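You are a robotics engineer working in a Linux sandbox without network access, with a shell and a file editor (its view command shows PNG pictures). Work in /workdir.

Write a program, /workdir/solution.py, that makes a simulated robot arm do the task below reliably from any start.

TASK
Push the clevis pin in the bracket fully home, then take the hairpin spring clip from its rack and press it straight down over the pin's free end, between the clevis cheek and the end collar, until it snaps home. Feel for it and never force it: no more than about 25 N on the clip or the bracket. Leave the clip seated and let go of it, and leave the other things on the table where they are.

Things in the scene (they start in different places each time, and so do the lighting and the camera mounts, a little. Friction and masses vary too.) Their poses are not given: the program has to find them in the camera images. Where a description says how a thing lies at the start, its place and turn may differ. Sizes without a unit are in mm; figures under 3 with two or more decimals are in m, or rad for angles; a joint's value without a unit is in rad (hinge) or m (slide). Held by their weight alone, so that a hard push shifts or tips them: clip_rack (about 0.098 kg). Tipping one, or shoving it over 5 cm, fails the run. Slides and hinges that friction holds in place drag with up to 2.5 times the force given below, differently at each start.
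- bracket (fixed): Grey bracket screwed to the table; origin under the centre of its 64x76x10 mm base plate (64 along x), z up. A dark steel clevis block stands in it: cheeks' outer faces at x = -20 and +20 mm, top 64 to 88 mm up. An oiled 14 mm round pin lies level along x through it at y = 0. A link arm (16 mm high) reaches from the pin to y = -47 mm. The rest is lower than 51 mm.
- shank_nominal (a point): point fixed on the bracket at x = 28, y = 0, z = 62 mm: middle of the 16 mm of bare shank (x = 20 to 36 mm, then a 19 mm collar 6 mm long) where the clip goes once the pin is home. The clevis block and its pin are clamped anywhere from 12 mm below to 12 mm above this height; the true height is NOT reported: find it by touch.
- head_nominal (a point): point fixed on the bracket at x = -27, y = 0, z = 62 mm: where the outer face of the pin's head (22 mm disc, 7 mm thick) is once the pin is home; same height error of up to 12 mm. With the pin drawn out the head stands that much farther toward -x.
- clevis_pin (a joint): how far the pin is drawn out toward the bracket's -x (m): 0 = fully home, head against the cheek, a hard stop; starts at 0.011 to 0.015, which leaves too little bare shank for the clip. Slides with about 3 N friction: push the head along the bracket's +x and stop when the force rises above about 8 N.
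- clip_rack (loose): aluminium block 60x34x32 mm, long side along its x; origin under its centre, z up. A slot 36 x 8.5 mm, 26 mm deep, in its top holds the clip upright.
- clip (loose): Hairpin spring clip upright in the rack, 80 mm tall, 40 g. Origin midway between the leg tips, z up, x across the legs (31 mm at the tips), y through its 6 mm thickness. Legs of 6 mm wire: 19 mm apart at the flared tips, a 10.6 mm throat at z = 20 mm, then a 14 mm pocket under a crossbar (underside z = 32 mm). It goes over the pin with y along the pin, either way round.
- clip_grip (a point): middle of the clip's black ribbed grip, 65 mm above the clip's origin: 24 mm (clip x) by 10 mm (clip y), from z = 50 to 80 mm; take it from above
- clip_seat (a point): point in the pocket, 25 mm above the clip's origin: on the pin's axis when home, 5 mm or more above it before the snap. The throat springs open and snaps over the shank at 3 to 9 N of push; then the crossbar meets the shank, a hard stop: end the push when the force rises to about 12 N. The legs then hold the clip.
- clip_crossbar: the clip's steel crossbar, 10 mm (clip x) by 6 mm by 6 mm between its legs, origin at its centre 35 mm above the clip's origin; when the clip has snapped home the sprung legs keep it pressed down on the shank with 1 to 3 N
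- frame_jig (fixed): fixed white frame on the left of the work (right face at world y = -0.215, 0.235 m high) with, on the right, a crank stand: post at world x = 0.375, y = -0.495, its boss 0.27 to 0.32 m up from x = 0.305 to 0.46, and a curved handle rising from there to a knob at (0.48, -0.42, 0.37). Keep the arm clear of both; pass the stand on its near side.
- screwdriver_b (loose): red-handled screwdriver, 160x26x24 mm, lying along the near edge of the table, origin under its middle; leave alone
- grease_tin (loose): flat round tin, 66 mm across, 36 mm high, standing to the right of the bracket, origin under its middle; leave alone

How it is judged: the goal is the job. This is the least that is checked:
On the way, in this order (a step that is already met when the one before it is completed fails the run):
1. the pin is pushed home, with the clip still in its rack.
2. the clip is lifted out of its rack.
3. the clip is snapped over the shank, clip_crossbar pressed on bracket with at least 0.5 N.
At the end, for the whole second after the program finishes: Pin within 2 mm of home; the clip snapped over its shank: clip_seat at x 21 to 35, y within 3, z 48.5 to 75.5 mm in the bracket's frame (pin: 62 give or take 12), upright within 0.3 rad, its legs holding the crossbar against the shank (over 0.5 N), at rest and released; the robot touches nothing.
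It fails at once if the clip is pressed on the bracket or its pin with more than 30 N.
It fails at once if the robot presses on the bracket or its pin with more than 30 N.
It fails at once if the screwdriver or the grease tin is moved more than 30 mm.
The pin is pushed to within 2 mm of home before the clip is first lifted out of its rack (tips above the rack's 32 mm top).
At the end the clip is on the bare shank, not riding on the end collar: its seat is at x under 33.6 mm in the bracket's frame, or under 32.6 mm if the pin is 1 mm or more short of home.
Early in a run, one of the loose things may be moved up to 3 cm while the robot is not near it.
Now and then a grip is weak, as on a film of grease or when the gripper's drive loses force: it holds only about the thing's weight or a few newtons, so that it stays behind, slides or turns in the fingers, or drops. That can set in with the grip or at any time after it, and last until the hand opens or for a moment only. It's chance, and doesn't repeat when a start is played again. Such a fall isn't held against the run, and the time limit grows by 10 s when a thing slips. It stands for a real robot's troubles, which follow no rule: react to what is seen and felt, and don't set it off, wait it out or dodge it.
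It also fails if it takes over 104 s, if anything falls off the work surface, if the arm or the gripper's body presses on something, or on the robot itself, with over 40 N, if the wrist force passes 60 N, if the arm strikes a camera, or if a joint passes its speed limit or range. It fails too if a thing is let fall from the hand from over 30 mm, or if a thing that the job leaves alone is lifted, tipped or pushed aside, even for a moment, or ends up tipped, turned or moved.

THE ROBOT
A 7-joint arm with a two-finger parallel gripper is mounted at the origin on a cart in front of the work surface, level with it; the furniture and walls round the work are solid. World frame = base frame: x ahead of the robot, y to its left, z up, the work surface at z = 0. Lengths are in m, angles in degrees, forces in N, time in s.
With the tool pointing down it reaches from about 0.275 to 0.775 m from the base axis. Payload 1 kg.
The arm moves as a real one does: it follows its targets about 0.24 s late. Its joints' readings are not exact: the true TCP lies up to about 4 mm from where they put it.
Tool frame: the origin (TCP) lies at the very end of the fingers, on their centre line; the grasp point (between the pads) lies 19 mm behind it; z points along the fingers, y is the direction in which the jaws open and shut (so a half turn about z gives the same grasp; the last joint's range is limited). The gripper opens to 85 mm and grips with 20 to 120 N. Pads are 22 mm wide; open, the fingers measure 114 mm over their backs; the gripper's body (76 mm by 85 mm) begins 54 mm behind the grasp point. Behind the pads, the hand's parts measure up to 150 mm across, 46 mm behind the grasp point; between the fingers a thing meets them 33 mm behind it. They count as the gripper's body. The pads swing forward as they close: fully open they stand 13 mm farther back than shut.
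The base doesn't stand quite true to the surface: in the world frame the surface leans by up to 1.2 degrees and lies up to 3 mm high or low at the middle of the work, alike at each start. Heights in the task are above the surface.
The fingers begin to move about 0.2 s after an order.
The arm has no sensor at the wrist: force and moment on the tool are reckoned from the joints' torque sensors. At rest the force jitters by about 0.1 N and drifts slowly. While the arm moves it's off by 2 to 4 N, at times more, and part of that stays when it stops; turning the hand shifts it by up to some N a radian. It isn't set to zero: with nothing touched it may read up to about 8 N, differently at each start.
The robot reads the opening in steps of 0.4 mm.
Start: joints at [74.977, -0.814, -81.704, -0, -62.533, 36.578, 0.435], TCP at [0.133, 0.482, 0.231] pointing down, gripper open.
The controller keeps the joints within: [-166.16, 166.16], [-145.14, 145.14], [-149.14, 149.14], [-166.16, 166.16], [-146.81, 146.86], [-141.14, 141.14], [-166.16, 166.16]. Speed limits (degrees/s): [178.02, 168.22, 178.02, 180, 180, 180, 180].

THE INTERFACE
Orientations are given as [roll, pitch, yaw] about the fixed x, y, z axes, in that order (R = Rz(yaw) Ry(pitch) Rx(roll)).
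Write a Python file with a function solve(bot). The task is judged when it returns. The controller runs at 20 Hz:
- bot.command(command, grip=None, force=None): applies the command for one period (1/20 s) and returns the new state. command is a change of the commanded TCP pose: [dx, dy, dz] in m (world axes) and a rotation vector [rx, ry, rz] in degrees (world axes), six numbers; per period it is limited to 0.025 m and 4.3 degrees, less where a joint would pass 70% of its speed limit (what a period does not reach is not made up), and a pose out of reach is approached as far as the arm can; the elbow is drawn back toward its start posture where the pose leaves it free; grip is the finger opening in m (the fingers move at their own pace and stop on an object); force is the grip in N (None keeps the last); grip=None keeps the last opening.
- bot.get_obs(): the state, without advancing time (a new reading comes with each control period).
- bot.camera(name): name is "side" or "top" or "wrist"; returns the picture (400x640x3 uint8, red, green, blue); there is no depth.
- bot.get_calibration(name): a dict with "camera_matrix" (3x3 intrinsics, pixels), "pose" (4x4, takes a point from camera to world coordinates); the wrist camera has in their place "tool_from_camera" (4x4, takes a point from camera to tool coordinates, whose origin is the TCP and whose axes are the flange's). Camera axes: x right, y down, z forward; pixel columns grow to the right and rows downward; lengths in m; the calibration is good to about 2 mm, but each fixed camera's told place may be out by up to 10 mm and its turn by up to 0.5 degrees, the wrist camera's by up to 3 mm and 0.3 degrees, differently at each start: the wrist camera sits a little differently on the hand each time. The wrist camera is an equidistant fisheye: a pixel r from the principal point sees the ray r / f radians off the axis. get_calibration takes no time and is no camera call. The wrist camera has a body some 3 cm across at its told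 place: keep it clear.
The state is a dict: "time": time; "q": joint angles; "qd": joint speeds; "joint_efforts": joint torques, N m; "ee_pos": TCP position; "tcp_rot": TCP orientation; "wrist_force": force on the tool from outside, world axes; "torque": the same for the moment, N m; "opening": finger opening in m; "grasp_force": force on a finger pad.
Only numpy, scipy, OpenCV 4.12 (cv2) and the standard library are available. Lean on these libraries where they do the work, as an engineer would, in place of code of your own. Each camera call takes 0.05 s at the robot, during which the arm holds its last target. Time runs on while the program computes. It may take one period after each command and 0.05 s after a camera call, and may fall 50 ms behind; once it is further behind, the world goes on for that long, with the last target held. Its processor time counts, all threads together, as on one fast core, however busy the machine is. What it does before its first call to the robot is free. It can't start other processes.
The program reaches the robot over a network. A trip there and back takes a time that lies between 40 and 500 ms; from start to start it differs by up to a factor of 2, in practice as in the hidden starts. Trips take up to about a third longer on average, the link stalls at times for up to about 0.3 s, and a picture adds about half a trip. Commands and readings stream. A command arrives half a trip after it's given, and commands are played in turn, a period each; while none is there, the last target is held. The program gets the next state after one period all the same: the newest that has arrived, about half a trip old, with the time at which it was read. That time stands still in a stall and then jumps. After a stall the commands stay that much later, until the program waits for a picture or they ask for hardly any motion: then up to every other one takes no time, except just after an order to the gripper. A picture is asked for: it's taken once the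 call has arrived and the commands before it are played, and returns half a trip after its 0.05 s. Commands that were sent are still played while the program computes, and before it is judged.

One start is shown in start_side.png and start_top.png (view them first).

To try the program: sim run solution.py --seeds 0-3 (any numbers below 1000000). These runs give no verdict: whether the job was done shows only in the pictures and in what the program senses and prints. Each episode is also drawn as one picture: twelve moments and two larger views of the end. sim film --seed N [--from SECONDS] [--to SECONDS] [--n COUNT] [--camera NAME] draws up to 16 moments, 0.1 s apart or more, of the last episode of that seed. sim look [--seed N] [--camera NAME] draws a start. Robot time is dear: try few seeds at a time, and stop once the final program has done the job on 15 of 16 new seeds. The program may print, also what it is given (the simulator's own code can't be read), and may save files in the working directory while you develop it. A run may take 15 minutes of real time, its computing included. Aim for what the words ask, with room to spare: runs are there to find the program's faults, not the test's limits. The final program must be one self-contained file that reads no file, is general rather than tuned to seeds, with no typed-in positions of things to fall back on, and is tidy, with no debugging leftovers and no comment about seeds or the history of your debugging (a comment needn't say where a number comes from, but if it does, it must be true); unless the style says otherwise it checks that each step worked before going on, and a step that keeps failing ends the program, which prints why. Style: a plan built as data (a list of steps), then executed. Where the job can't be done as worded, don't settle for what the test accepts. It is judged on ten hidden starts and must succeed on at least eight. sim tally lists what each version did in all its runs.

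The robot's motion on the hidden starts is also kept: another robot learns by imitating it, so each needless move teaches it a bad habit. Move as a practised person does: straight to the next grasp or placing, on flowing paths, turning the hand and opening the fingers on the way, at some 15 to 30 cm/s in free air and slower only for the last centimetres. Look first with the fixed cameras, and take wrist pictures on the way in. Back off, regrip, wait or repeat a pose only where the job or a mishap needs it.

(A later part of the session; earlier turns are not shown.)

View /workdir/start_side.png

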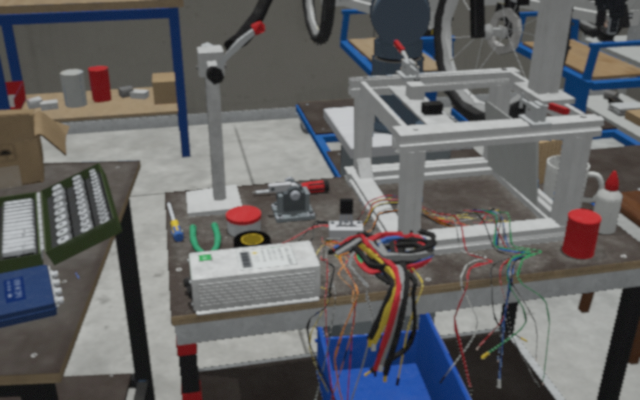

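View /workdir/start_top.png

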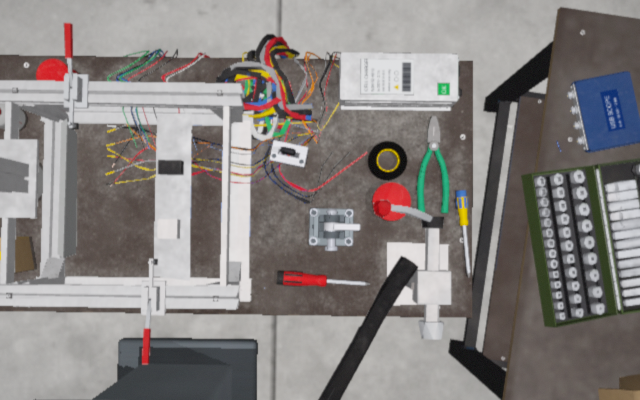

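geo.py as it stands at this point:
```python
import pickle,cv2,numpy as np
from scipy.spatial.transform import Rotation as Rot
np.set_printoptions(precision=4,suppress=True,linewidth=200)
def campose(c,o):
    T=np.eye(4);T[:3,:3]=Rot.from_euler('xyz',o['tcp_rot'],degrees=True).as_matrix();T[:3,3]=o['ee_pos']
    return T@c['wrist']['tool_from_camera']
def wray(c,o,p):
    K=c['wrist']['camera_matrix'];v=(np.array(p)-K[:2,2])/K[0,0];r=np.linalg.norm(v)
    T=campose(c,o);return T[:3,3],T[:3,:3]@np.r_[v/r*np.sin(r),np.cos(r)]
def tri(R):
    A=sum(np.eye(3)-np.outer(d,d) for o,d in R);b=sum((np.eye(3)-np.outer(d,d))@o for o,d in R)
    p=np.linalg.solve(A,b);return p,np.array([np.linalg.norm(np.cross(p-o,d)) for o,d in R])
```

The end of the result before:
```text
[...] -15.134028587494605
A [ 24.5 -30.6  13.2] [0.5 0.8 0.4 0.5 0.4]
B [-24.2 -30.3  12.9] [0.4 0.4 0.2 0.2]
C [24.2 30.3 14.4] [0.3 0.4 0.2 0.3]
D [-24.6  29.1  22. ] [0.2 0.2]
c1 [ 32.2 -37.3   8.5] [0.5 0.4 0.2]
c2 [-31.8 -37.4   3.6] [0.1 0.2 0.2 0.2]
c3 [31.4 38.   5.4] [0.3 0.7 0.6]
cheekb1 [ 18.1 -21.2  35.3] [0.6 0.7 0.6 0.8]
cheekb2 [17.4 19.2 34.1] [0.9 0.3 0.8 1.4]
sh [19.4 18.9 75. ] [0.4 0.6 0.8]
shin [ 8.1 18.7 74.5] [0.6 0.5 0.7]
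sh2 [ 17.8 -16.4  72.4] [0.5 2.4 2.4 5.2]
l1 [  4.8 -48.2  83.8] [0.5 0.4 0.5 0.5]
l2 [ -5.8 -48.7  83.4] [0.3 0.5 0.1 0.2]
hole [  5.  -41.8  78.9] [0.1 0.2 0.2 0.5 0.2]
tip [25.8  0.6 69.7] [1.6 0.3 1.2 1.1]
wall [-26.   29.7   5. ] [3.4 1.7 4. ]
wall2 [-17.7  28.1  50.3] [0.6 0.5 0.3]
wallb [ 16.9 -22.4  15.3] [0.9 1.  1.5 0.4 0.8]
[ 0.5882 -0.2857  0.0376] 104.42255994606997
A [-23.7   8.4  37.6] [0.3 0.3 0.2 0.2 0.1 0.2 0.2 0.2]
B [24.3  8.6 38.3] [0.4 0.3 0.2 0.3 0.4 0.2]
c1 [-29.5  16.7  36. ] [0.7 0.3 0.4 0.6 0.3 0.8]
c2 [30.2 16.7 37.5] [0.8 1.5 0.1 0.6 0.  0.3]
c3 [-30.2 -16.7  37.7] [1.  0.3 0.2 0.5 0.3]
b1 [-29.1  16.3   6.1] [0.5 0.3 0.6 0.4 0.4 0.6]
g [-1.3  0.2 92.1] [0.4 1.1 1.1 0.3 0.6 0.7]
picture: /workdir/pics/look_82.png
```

```bash
cd /workdir; cat > t.py <<'E'
from geo import *
W=[]
for f in('ex1','ex3'):
    c,log,p=pickle.load(open(f'd/{f}.pkl','rb'));W+=[(c,o,im) for n,im,o in p if n=='wrist']
K=c['wrist']['camera_matrix'];T=c['wrist']['tool_from_camera']
def pr(p):
    q=(np.array(p)/1e3-T[:3,3])@T[:3,:3];h=np.hypot(*q[:2]);return q[:2]/h*np.arctan2(h,q[2])*K[0,0]+K[:2,2]
w=[]
for i in (0,1,3,6):
    im=cv2.resize(np.clip(W[i][2][220:400,220:420,::-1]*2.,0,255).astype(np.uint8),None,fx=4,fy=4,interpolation=cv2.INTER_CUBIC);o=W[i][1]['opening']*500;print(o)
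    for p in [(11,s*(o+y),z) for s in(1,-1) for y in (0,7) for z in (0,-19,-37.5)]+[(-11,o,0),(-11,-o,0)]:
        cv2.circle(im,tuple(((pr(p)-[220,220]+.5)*4).astype(int)),2,(0,0,255),-1)
    w.append(im)
cv2.imwrite('a.png',np.vstack([np.hstack(w[i:i+2]) for i in (0,2)]))
c,log,p=pickle.load(open('d/ex1.pkl','rb'))
for cur,o in log[100:260:3]:print(round(o['time'],2),cur[:3],o['ee_pos'],o['wrist_force'].round(1))
E
python3 t.py
```

View /workdir/a.png

```text
0.0
0.0
19.924500000000002
19.924500000000002
5.38 [ 0.3719 -0.2744  0.2713] [ 0.3342 -0.2146  0.3297] [ 1.6 -3.1 -3.7]
5.5 [ 0.3766 -0.2818  0.2573] [ 0.3426 -0.2295  0.3196] [ 1.7 -5.  -5.4]
5.67 [ 0.3802 -0.2875  0.2458] [ 0.3556 -0.2494  0.3027] [ 1.6 -5.5 -4.5]
5.84 [ 0.3828 -0.2916  0.2372] [ 0.3662 -0.2645  0.2865] [ 1.8 -3.6 -5.1]
5.96 [ 0.3845 -0.2941  0.2318] [ 0.3722 -0.273   0.2764] [ 1.9 -6.4 -4.2]
6.12 [ 0.385 -0.295  0.23 ] [ 0.3766 -0.2807  0.2601] [ 1.2 -3.6 -6.2]
6.28 [ 0.385 -0.295  0.23 ] [ 0.3803 -0.2868  0.2468] [ 1.8 -4.7 -5.9]
6.38 [ 0.385 -0.295  0.23 ] [ 0.3819 -0.2895  0.2415] [ 2.7 -4.1 -4.7]
6.59 [ 0.385 -0.295  0.23 ] [ 0.3842 -0.2932  0.2336] [ 1.1 -4.5 -4. ]
6.72 [ 0.385 -0.295  0.23 ] [ 0.3848 -0.2941  0.232 ] [ 1.1 -3.7 -4.2]
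8.22 [ 0.3849 -0.2952  0.2293] [ 0.3852 -0.2947  0.2306] [ 0.7 -3.4 -4.4]
8.44 [ 0.3842 -0.2973  0.2206] [ 0.3852 -0.2947  0.2306] [ 0.6 -3.4 -4.4]
8.59 [ 0.383  -0.3011  0.2056] [ 0.3852 -0.2947  0.2306] [ 0.7 -3.4 -4.4]
8.72 [ 0.3816 -0.3053  0.189 ] [ 0.3849 -0.2948  0.2299] [ 0.9 -3.6 -4. ]
8.86 [ 0.3805 -0.3086  0.1755] [ 0.3847 -0.2962  0.2251] [ 1.3 -3.8 -3.4]
8.97 [ 0.38 -0.31  0.17] [ 0.3841 -0.2979  0.2179] [ 0.9 -6.1 -3.4]
9.18 [ 0.38 -0.31  0.17] [ 0.3825 -0.3023  0.1999] [ 0.9 -4.7 -3.3]
9.32 [ 0.38 -0.31  0.17] [ 0.3811 -0.3057  0.1856] [ 1.  -4.7 -3.1]
9.45 [ 0.38 -0.31  0.17] [ 0.3803 -0.3076  0.1772] [ 0.1 -5.2 -4.9]
9.63 [ 0.38 -0.31  0.17] [ 0.3803 -0.3092  0.1726] [ 0.4 -5.8 -4.8]
10.72 [ 0.3796 -0.3101  0.1695] [ 0.3801 -0.3097  0.1706] [ 0.6 -7.  -3.7]
10.9 [ 0.3737 -0.3121  0.163 ] [ 0.3801 -0.3097  0.1706] [ 0.6 -6.9 -3.6]
11.05 [ 0.3634 -0.3155  0.1515] [ 0.3801 -0.3097  0.1706] [ 0.6 -7.  -3.6]
11.22 [ 0.3516 -0.3195  0.1385] [ 0.3793 -0.3101  0.1692] [ 0.3 -6.9 -4.5]
11.38 [ 0.3413 -0.3229  0.127 ] [ 0.3738 -0.3114  0.1612] [-0.2 -6.  -4.4]
11.53 [ 0.3354 -0.3249  0.1205] [ 0.365  -0.3142  0.1519] [ 0.8 -4.4 -4.8]
11.64 [ 0.335 -0.325  0.12 ] [ 0.3571 -0.317   0.1444] [ 0.1 -4.5 -3.8]
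11.81 [ 0.335 -0.325  0.12 ] [ 0.3476 -0.3206  0.1344] [ 2.1 -5.  -5.1]
11.97 [ 0.335 -0.325  0.12 ] [ 0.3397 -0.3229  0.1258] [ 2.4 -5.2 -5.5]
12.12 [ 0.335 -0.325  0.12 ] [ 0.3368 -0.324   0.1225] [ 2.2 -5.3 -5.3]
12.28 [ 0.335 -0.325  0.12 ] [ 0.336  -0.3246  0.1215] [ 1.4 -4.7 -5.4]
13.42 [ 0.3409 -0.3265  0.1211] [ 0.3352 -0.3247  0.1206] [ 1.8 -4.6 -5. ]
13.56 [ 0.3557 -0.3302  0.1239] [ 0.3352 -0.3247  0.1206] [ 1.7 -4.6 -5. ]
13.73 [ 0.375  -0.335   0.1275] [ 0.3352 -0.3248  0.1206] [ 2.  -4.5 -5.2]
13.88 [ 0.3943 -0.3398  0.1311] [ 0.337  -0.3261  0.1211] [ 0.1 -3.2 -4.8]
14.0 [ 0.4091 -0.3435  0.1339] [ 0.3443 -0.3281  0.1232] [-1.2 -3.2 -4.9]
14.18 [ 0.415 -0.345  0.135] [ 0.3642 -0.3328  0.1267] [-1.1 -5.2 -4.5]
14.33 [ 0.415 -0.345  0.135] [ 0.3822 -0.3371  0.1297] [-1.7 -5.6 -5.7]
14.46 [ 0.415 -0.345  0.135] [ 0.3962 -0.3407  0.1323] [-0.8 -6.5 -5.7]
14.62 [ 0.415 -0.345  0.135] [ 0.4086 -0.3435  0.1343] [-1.1 -6.5 -6.1]
14.78 [ 0.415 -0.345  0.135] [ 0.4127 -0.3442  0.135 ] [-0.9 -5.3 -6.6]
15.99 [ 0.4154 -0.3447  0.135 ] [ 0.4151 -0.3447  0.1356] [-1.2 -5.9 -6.2]
16.14 [ 0.4213 -0.3401  0.135 ] [ 0.4151 -0.3447  0.1356] [-1.1 -5.9 -6.2]
16.24 [ 0.4316 -0.3321  0.135 ] [ 0.4151 -0.3447  0.1356] [-1.2 -5.9 -6.2]
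16.4 [ 0.4434 -0.3229  0.135 ] [ 0.4155 -0.3444  0.1356] [-1.7 -6.3 -6.3]
16.58 [ 0.4537 -0.3149  0.135 ] [ 0.4192 -0.3415  0.1356] [-0.2 -6.  -6.3]
16.71 [ 0.4596 -0.3103  0.135 ] [ 0.425  -0.3371  0.1357] [-1.4 -4.8 -6.4]
16.88 [ 0.46  -0.31   0.135] [ 0.4353 -0.3291  0.1356] [ 0.9 -6.7 -4.8]
17.04 [ 0.46  -0.31   0.135] [ 0.4467 -0.3203  0.1356] [ 0.3 -6.1 -3.6]
17.18 [ 0.46  -0.31   0.135] [ 0.4542 -0.3144  0.1356] [ 0.2 -5.5 -5.4]
17.32 [ 0.46  -0.31   0.135] [ 0.4578 -0.3116  0.1355] [ 0.2 -6.6 -5.6]
17.44 [ 0.46  -0.31   0.135] [ 0.459  -0.3106  0.1356] [ 0.2 -8.  -5.8]
18.03 [ 0.4662 -0.309   0.135 ] [ 0.4601 -0.3097  0.1356] [-0.5 -7.9 -6.8]
18.24 [ 0.4811 -0.3065  0.135 ] [ 0.4601 -0.3097  0.1356] [-0.5 -7.9 -6.9]
```

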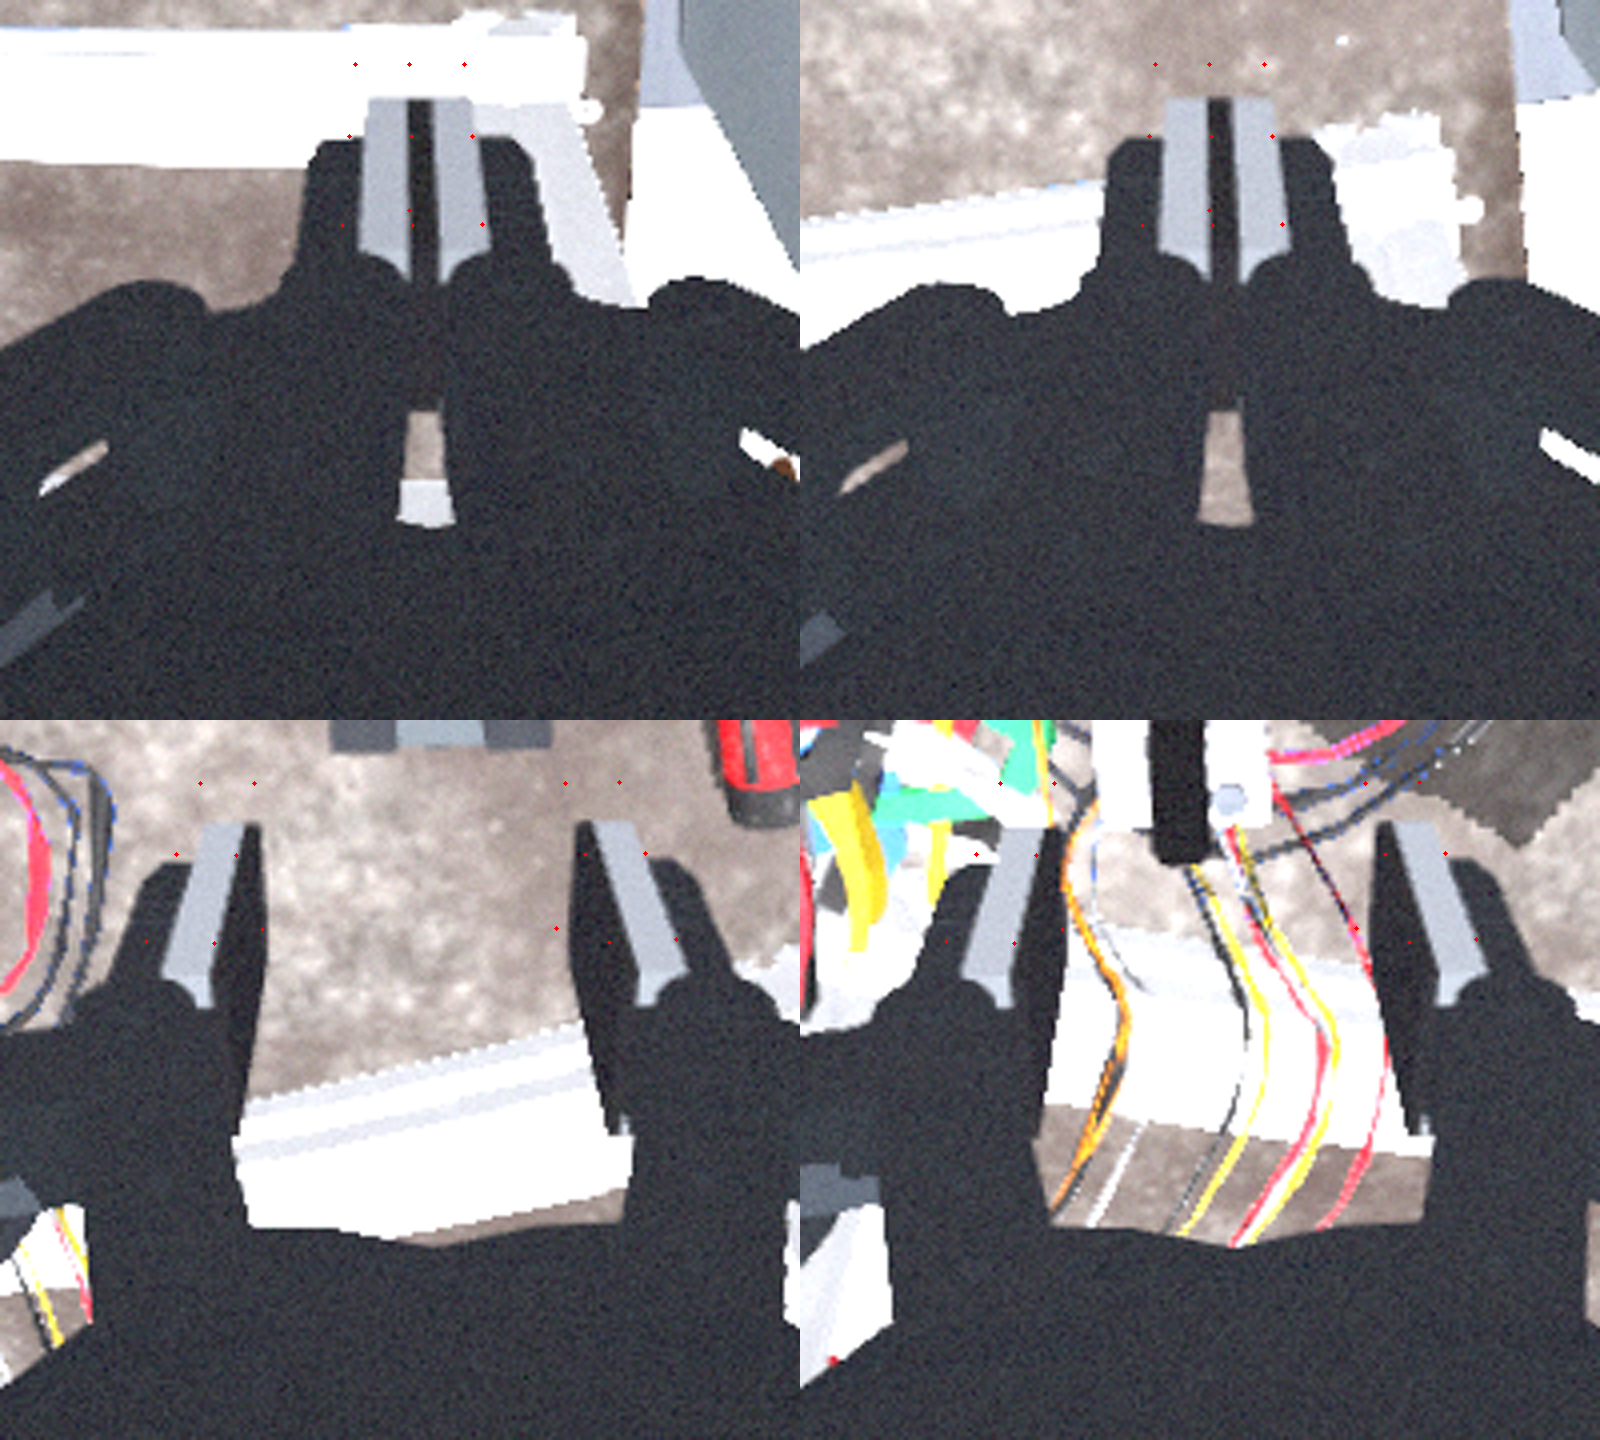

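```bash
cd /workdir; cat > p_head.py <<'E'
"""Push a clevis pin home and secure it with a hairpin clip.

The parts are found by fitting the outlines of solid models to the pictures:
roughly in the top camera, then closely in the wrist camera.  Both pushes end
by feel.  The job itself is the list PLAN at the end of the file.
"""
from dataclasses import dataclass, field
from typing import Callable

import cv2
import numpy as np
from scipy.interpolate import CubicSpline
from scipy.spatial.transform import Rotation

cv2.setNumThreads(1)

MM = 1e-3
DEG = np.pi / 180
UP = np.array([0.0, 0.0, 1.0])


def pose(position=(0, 0, 0), rpy=(0, 0, 0)):
    T = np.eye(4)
    T[:3, :3] = Rotation.from_euler("xyz", rpy).as_matrix()
    T[:3, 3] = position
    return T


def apply(T, points):
    return np.asarray(points, float) @ T[:3, :3].T + T[:3, 3]


def unit(v):
    return v / np.linalg.norm(v, axis=-1, keepdims=True)


E
cat > p_vis.py <<'E'
# ---------------------------------------------------------------- solid models

BLACK, DARK, TABLE, GREY, STEEL, BRIGHT = range(6)    # shades, darkest first


class Prism:
    """A convex outline extruded along an axis; given in mm, kept in m.

    The outline runs counter-clockwise in the two axes that follow `axis`.
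    """

    def __init__(self, shade, axis, span, outline):
        a = np.array(outline, float) * MM
        b = np.roll(a, -1, axis=0)
        lo, hi = np.array(span) * MM
        n = len(a)

        def lift(uv, w):
            return np.roll(np.column_stack([np.full(len(uv), w), uv]), axis, axis=1)

        sides = lift(unit((b - a)[:, ::-1] * [1, -1]), 0.0)
        self.shade = shade
        self.normals = np.vstack([sides, -np.eye(3)[axis], np.eye(3)[axis]])
        self.offsets = np.r_[np.sum(sides * lift(a, 0.0), axis=1), -lo, hi]
        starts = np.vstack([lift(a, lo), lift(a, hi), lift(a, lo)])
        ends = np.vstack([lift(b, lo), lift(b, hi), lift(a, hi)])
        side = np.arange(n)
        faces = np.column_stack([np.tile(side, 3), np.r_[[n] * n, [n + 1] * n, np.roll(side, 1)]])
        counts = np.maximum(1, np.linalg.norm(ends - starts, axis=1) // (1.5 * MM)).astype(int)
        along = np.concatenate([(np.arange(c) + 0.5) / c for c in counts])[:, None]
        edge = np.repeat(np.arange(3 * n), counts)
        self.points = starts[edge] + along * (ends - starts)[edge]
        self.tangents = unit(ends - starts)[edge]
        self.faces = faces[edge]
        self.centre = starts.mean(axis=0) + np.eye(3)[axis] * (hi - lo) / 6

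    def outline(self, eye):
        """Points of the outline seen from `eye`, and the outward normal at each."""
        front = self.normals @ eye > self.offsets
        rim = front[self.faces[:, 0]] != front[self.faces[:, 1]]
        points = self.points[rim]
        out = unit(np.cross(points - eye, self.tangents[rim]))
        return points, out * np.sign(np.sum(out * (points - self.centre), axis=1))[:, None]

    def hit(self, eye, rays):
        """Distance from `eye` to the prism along each ray; inf for a miss."""
        slope = self.normals @ rays.T + 1e-12
        t = (self.offsets - self.normals @ eye)[:, None] / slope
        enter = np.where(slope < 0, t, 0.0).max(axis=0)
        leave = np.where(slope > 0, t, np.inf).min(axis=0)
        return np.where(enter < leave, enter, np.inf)


def box(shade, x, y, z):
    return Prism(shade, 2, z, [(x[0], y[0]), (x[1], y[0]), (x[1], y[1]), (x[0], y[1])])


def disc(shade, axis, span, radius, centre=(0, 0)):
    angle = np.arange(20) * np.pi / 10
    return Prism(shade, axis, span, centre + radius * np.column_stack([np.cos(angle), np.sin(angle)]))


def wire(start, end):
    """A straight length of the clip's 6 mm wire between two (x, z) points."""
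    a, b = np.array(start[::-1], float), np.array(end[::-1], float)
    across = 3 * unit(b - a)[::-1] * [1, -1]
    return Prism(STEEL, 1, (-3, 3), [a + across, b + across, b - across, a - across])


BASE = [box(GREY, (-32, 32), (-38, 38), (0, 10)), box(GREY, (-17, 17), (-28, 28), (10, 26))]
BASE += [box(GREY, (-17, 17), y, (26, 50)) for y in ((-28, -20), (20, 28))]
BASE += [disc(DARK, 2, (10, 11.5), 4.2, (x, y)) for x in (-24, 24) for y in (-30, 30)]
CHEEKS = ((-20, -8), (8, 20))
CLEVIS = [box(DARK, x, (-19, 19), (-22, 2)) for x in CHEEKS]
CLEVIS += [disc(DARK, 0, x, 14) for x in CHEEKS]
CLEVIS += [box(DARK, (-20, 20), (-19, 19), (-36, -22)), disc(BRIGHT, 0, (-7, 7), 12),
           box(BRIGHT, (-5.5, 5.5), (-47, 0), (-6, 10))]
PIN = [disc(STEEL, 0, (-27, -20), 11), disc(STEEL, 0, (-20, 36), 7), disc(STEEL, 0, (36, 39), 9.5),
       disc(STEEL, 0, (39, 42), 7.5)]
RACK = [box(BRIGHT, (-30, 30), (-17, 17), (0, 32))]
RACK += [disc(DARK, 2, (32, 32.5), 3.5, (x, 8.5)) for x in (-24, 24)]
CLIP = [Prism(BLACK, 2, (50, 80), [(-12, -3), (-10, -5), (10, -5), (12, -3), (12, 3), (10, 5), (-10, 5), (-12, 3)])]
LEG = [(12.5, 0), (8.3, 20), (10, 25), (10, 36), (8, 50)]
CLIP += [wire((s * a[0], a[1]), (s * b[0], b[1])) for s in (-1, 1) for a, b in zip(LEG, LEG[1:])]
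SHUT_PADS = [box(STEEL, (-11, 11), y, (-36, 0)) for y in ((-6.5, -1.3), (1.3, 6.5))]
SHUT_PADS += [box(BLACK, (-11, 10.9), (-14, 14), (-60, -10))]
FINGER = [box(BLACK, (-14, 16), (-9, 9), (-40, 2))]
KNUCKLES = [box(BLACK, (-22, 22), (-75, 75), (-110, -33))]


@dataclass
class Model:
    """A thing to be found: `parts(params)` lists its rigid parts as (pose, prisms)."""
    parts: Callable
    spread: np.ndarray      # how far each parameter may be from its first guess


def bracket_parts(p):
    """p: x, y, z, roll, pitch, yaw, height of the pin, how far the pin is drawn out."""
    base = pose(p[:3], p[3:6])
    return [(base, BASE), (base @ pose((0, 0, p[6])), CLEVIS), (base @ pose((-p[7], 0, p[6])), PIN)]


def rack_parts(p):
    """p: x, y, z, roll, pitch, yaw, the clip's shift along its slot and its lean across it."""
    rack = pose(p[:3], p[3:6])
    return [(rack, RACK), (rack @ pose((p[6], 0, 6 * MM), (p[7], 0, 0)), CLIP)]


BRACKET = Model(bracket_parts, np.array([.02, .02, .004, .012, .012, .2, .012, .01]))
STOCKED_RACK = Model(rack_parts, np.array([.02, .02, .004, .012, .012, .2, .001, .04]))
PADS = Model(lambda p: [(pose(p), SHUT_PADS)], np.array([.003, .003, .0005]))


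# ---------------------------------------------------------------------- vision

class View:
    """A picture, its camera, and the parts that may hide things in it."""

    def __init__(self, picture, matrix, camera, fisheye=False, screens=()):
        self.focal, self.centre = matrix[0, 0], matrix[:2, 2]
        self.camera, self.fisheye, self.screens = camera, fisheye, list(screens)
        self.eye = camera[:3, 3]
        # Blue parts the grey metal best from the brown table; the logarithm evens out shadows.
        self.level = cv2.GaussianBlur(np.log(picture[:, :, 2].astype(np.float32) + 15), (0, 0), 0.7)
        self.slope = self.gradient(self.level)

    @staticmethod
    def gradient(level):
        return cv2.merge([cv2.Sobel(level, cv2.CV_32F, 1 - k, k, scale=0.125) for k in (0, 1)])

    def project(self, points):
        q = (points - self.eye) @ self.camera[:3, :3]
        r = np.hypot(q[..., 0], q[..., 1]) + 1e-12
        scale = np.arctan2(r, q[..., 2]) / r if self.fisheye else 1 / q[..., 2]
        return self.centre + self.focal * q[..., :2] * scale[..., None]

    def back_project(self, pixel, height):
        """The point at a given height that is seen at a pixel."""
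        v = (pixel - self.centre) / self.focal
        r = np.linalg.norm(v)
        ray = self.camera[:3, :3] @ (np.r_[v * np.sinc(r / np.pi), np.cos(r)] if self.fisheye else np.r_[v, 1])
        return self.eye + ray * (height - self.eye[2]) / ray[2]


class Edges:
    """The visible borders between shades on a model, as seen in one view."""

    def __init__(self, view, parts, others=()):
        self.view = view
        scene = [(T, prism) for T, prisms in [*parts, *others, *view.screens] for prism in prisms]
        inverses = [np.linalg.inv(T) for T, _ in scene]
        eyes = [apply(inverse, view.eye) for inverse in inverses]
        group = np.array([k for k, (_, prisms) in enumerate(parts) for _ in prisms])
        rims = [prism.outline(eye) for (_, prism), eye in zip(scene[:len(group)], eyes)]
        owner = np.repeat(np.arange(len(rims)), [len(points) for points, _ in rims])
        world = np.vstack([apply(T, points) for (T, _), (points, _) in zip(scene, rims)])
        out = np.vstack([normals @ T[:3, :3].T for (T, _), (_, normals) in zip(scene, rims)])

        rays = unit(np.vstack([world - 0.4 * MM * out, world + 0.8 * MM * out]) - view.eye)
        depth = np.array([prism.hit(eye, rays @ T[:3, :3]) for (T, prism), eye in zip(scene, eyes)])
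        nearest = np.where(np.isfinite(depth.min(axis=0)), depth.argmin(axis=0), -1)
        inside, outside = np.split(nearest, 2)
        shades = np.array([prism.shade for _, prism in scene] + [TABLE])
        contrast = shades[outside] - shades[inside]
        first_screen = len(scene) - sum(len(prisms) for _, prisms in view.screens)
        pixels = view.project(world)
        framed = np.all((pixels > 2) & (pixels < np.array(view.level.shape[::-1]) - 3), axis=1)
        keep = (inside == owner) & (outside < first_screen) & (contrast != 0) & framed

        self.group = group[owner][keep]
        self.local = np.vstack([points for points, _ in rims])[keep]
        self.pixels = pixels[keep]
        brighter = (out * np.sign(contrast)[:, None])[keep]
        self.normals = unit(view.project(world[keep] + 0.1 * MM * brighter) - self.pixels)

    def project(self, parts):
        T = np.array([T for T, _ in parts])[self.group]
        return self.view.project(np.einsum("nij,nj->ni", T[:, :3, :3], self.local) + T[:, :3, 3])

    def match(self, pixels, reach):
        """For each point: the distance along its normal to the picture's edge, and that edge's weight."""
        steps = np.arange(-reach - 0.5, reach + 0.6, 0.5)
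        probes = (pixels[:, None] + steps[:, None] * self.normals[:, None]).astype(np.float32)
        rise = np.sum(cv2.remap(self.view.slope, probes, None, cv2.INTER_LINEAR) * self.normals[:, None], axis=2)
        before, at, after = rise[:, :-2], rise[:, 1:-1], rise[:, 2:]
        strength = np.where((at >= before) & (at > after) & (at > 0.015), at / np.hypot(at, 0.05), 0.0)
        best = np.arange(len(pixels)), np.argmax(strength * np.exp(-(steps[1:-1] / reach) ** 2), axis=1)
        shift = (before - after)[best] / np.minimum((before - 2 * at + after)[best], -1e-6) / 4
        return steps[1:-1][best[1]] + np.clip(shift, -0.25, 0.25), strength[best]


def search(model, guesses, view, radius, others=()):
    """Slide each guess up to `radius` (m; x and y of the picture) and return the best match."""
    blurred = View.gradient(cv2.GaussianBlur(view.level, (0, 0), 0.9))
    unit_slope = blurred / np.sqrt(np.sum(blurred ** 2, axis=2, keepdims=True) + 0.04 ** 2)
    best_score, best = -np.inf, guesses[0]
    for guess in guesses:
        edges = Edges(view, model.parts(guess), others)
        if len(edges.pixels) < 30:
            continue
        middle = guess[:3] + 0.03 * UP
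        reach = np.ceil(np.multiply(radius, (1, 1)) * view.focal / np.linalg.norm(middle - view.eye)).astype(int)
        pixels = np.rint(edges.pixels).astype(int)
        corner = pixels.min(axis=0)
        size = np.ptp(pixels, axis=0) + 1
        template = np.zeros((size[1], size[0], 2), np.float32)
        np.add.at(template, tuple((pixels - corner).T[::-1]), edges.normals)
        crop = np.c_[np.eye(2), reach - corner].astype(float)
        window = cv2.warpAffine(unit_slope, crop, tuple(size + 2 * reach), flags=cv2.INTER_NEAREST)
        _, score, _, at = cv2.minMaxLoc(cv2.matchTemplate(window, template, cv2.TM_CCORR) / len(pixels))
        if score > best_score:
            best_score, best = score, guess.copy()
            best[:3] += view.back_project(view.project(middle) + at - reach, middle[2]) - middle
    return best


def refine(model, guess, views, others=(), reaches=(4, 3, 2, 2, 1.5, 1.5)):
    """Fit the model's edges to the views; return its parameters and the share of edges found in the last."""
    params = guess.copy()
    for k, reach in enumerate(reaches):
        parts = model.parts(params)
        if k % 3 == 0:
            edge_sets = [Edges(view, parts, others) for view in views]
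            if min(len(edges.pixels) for edges in edge_sets) < 20:
                return params, 0.0
        nudged = [model.parts(params + 1e-3 * step) for step in np.diag(model.spread)]
        rows, targets = [np.eye(len(params))], [(guess - params) / model.spread]
        for edges in edge_sets:
            pixels = edges.project(parts)
            error, strength = edges.match(pixels, reach)
            slopes = [np.sum((edges.project(p) - pixels) * edges.normals, axis=1) / 1e-3 for p in nudged]
            weight = 0.5 * strength / np.sqrt(1 + (2 * error / reach) ** 2)
            rows.append(np.column_stack(slopes) * weight[:, None])
            targets.append(error * weight)
        params += np.linalg.lstsq(np.vstack(rows), np.concatenate(targets), rcond=None)[0] * model.spread
    return params, float(np.mean((strength > 0.3) & (np.abs(error) < 1.2)))


def varied(params, **choices):
    """Copies of the parameters with every mix of the given offsets, e.g. p5=(-0.1, 0, 0.1)."""
    copies = [params]
    for key, offsets in choices.items():
        copies = [p + offset * np.eye(len(p))[int(key[1:])] for p in copies for offset in offsets]
    return copies


E
cat > tv.py <<'E'
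exec(open('p_head.py').read()+open('p_vis.py').read())
import pickle,time
np.set_printoptions(precision=4,suppress=True,linewidth=200)
def toolpose(o): return pose(o['ee_pos'],o['tcp_rot']*DEG)
def wview(c,o,im):
    T=toolpose(o);h=o['opening']/2+7*MM
    return View(im,c['wrist']['camera_matrix'],T@c['wrist']['tool_from_camera'],True,[(T,KNUCKLES),(T@pose((0,h,0)),FINGER),(T@pose((0,-h,0)),FINGER)])
def draw(im,view,parts,others=(),n=520):
    e=Edges(view,parts,others);c=(e.pixels.min(0)+e.pixels.max(0))/2;h=np.ptp(e.pixels,axis=0).max()/2*1.25;s=n/2/h
    o=cv2.warpAffine(np.clip(255*(im[:,:,::-1]/255.)**.75*1.1,0,255).astype(np.uint8),np.c_[np.eye(2)*s,-(c-h)*s],(n,n),flags=cv2.INTER_CUBIC)
    er,st=e.match(e.pixels,1.5)
    for p,g in zip(e.pixels,(st>.3)&(abs(er)<1.2)):cv2.circle(o,tuple(np.rint((p-c+h)*s).astype(int)),1,(0,255,0) if g else (0,0,255),-1)
    return o
def tile(w,f,k=3):
    w=w+[w[0]*0]*(-len(w)%k);cv2.imwrite(f,np.vstack([np.hstack(w[i:i+k]) for i in range(0,len(w),k)]))
E
cat > t.py <<'E'
from tv import *
W=[]
for f in('ex1','ex3'):
    c,log,p=pickle.load(open(f'd/{f}.pkl','rb'));W+=[(c,o,im) for n,im,o in p if n=='wrist']
V=[wview(*w) for w in W]
for M,g,ids,f in((BRACKET,np.array([.4074,-.3506,.003,0,0,-15.1*DEG,.068,.013]),(0,1,2,3,4,5,6,8,9),'a.png'),(STOCKED_RACK,np.array([.5882,-.2857,.005,0,0,104.4*DEG,0,0]),(0,1,2,3,4,5,6,7),'b.png')):
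    p,s=refine(M,g,[V[i] for i in ids]);print(p,s)
    for i in ids:
        t=time.time();q,s=refine(M,p,[V[i]]);print(i,(q-p)*1e3,round(s,2),round(time.time()-t,3))
    tile([draw(W[i][2],V[i],M.parts(p)) for i in ids],f)
E
python3 t.py
```

View /workdir/a.png

View /workdir/b.png

```text
[ 0.4075 -0.3505  0.0025  0.0103 -0.0078 -0.2601  0.0695  0.0115] 0.45685279187817257
0 [-0.2478 -0.0036 -1.3062  7.8145 -0.5402 -2.0854  0.6462 -0.1096] 0.81 0.033
1 [-0.0798  0.1008  0.5271  3.9672  2.1401  2.8014 -1.3229  0.0867] 0.75 0.035
2 [ 0.3284 -0.0098 -0.3447 -2.5723 -2.3107 12.695   0.4886  1.6324] 0.58 0.033
3 [ 0.7395  0.0347 -0.9865  1.2971 -5.2859 -5.0903 -0.8726 -0.2747] 0.85 0.034
4 [ -0.2106   0.0883  -0.8031  -2.6159   8.7686 -12.1353   3.789   -1.7627] 0.65 0.033
5 [-0.8181  0.3679 -2.7876  0.9982  1.7917 -2.6367  1.7426 -0.2394] 0.59 0.034
6 [ -1.1395   0.6516  -1.2064   4.0699   3.8421 -18.2198   0.675   -0.105 ] 0.53 0.034
8 [-1.1039  0.2633 -1.5772  1.9082  1.9573  3.4935  0.2171 -0.1158] 0.54 0.034
9 [ -0.9107   0.559   -2.3622   8.7078   1.0591 -11.2238   1.1672   0.0372] 0.49 0.031
[ 0.5882 -0.2857  0.005   0.      0.      1.8221  0.      0.    ] 0.0
0 [  1.9759   1.5349  -1.0008  -6.6997  -5.7098 -10.5264  -0.6931 -14.9226] 0.87 0.017
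1 [ 2.6269  1.5213 -1.1397 -2.3901 -5.4505 -8.6761 -0.1461  1.4089] 0.86 0.014
2 [ 1.7959  0.8777  0.0568 -0.9255 -2.5216  4.364  -0.1235 12.9491] 0.91 0.013
3 [0. 0. 0. 0. 0. 0. 0. 0.] 0.0 0.003
4 [ 1.3906  1.4127 -0.4389 -4.7112 -1.0393 -1.5592  0.1858 16.6029] 0.74 0.016
5 [  1.5018   1.2577  -0.7631  -5.4818   0.4857 -16.1458   0.2118   8.923 ] 0.71 0.014
6 [ 0.513   0.4238  0.8649 -5.3134  0.811   0.8824  0.2849 -9.6844] 0.89 0.015
7 [ 0.8742  0.758   0.5365 -6.4993  0.7066  2.03    0.2394 -4.5106] 0.94 0.014
Traceback (most recent call last):
  File "/workdir/t.py", line 10, in <module>
    tile([draw(W[i][2],V[i],M.parts(p)) for i in ids],f)
          ~~~~^^^^^^^^^^^^^^^^^^^^^^^^^
  File "/workdir/tv.py", line 9, in draw
    e=Edges(view,parts,others);c=(e.pixels.min(0)+e.pixels.max(0))/2;h=np.ptp(e.pixels,axis=0).max()/2*1.25;s=n/2/h
                                  ~~~~~~~~~~~~^^^
ValueError: zero-size array to reduction operation minimum which has no identity
```

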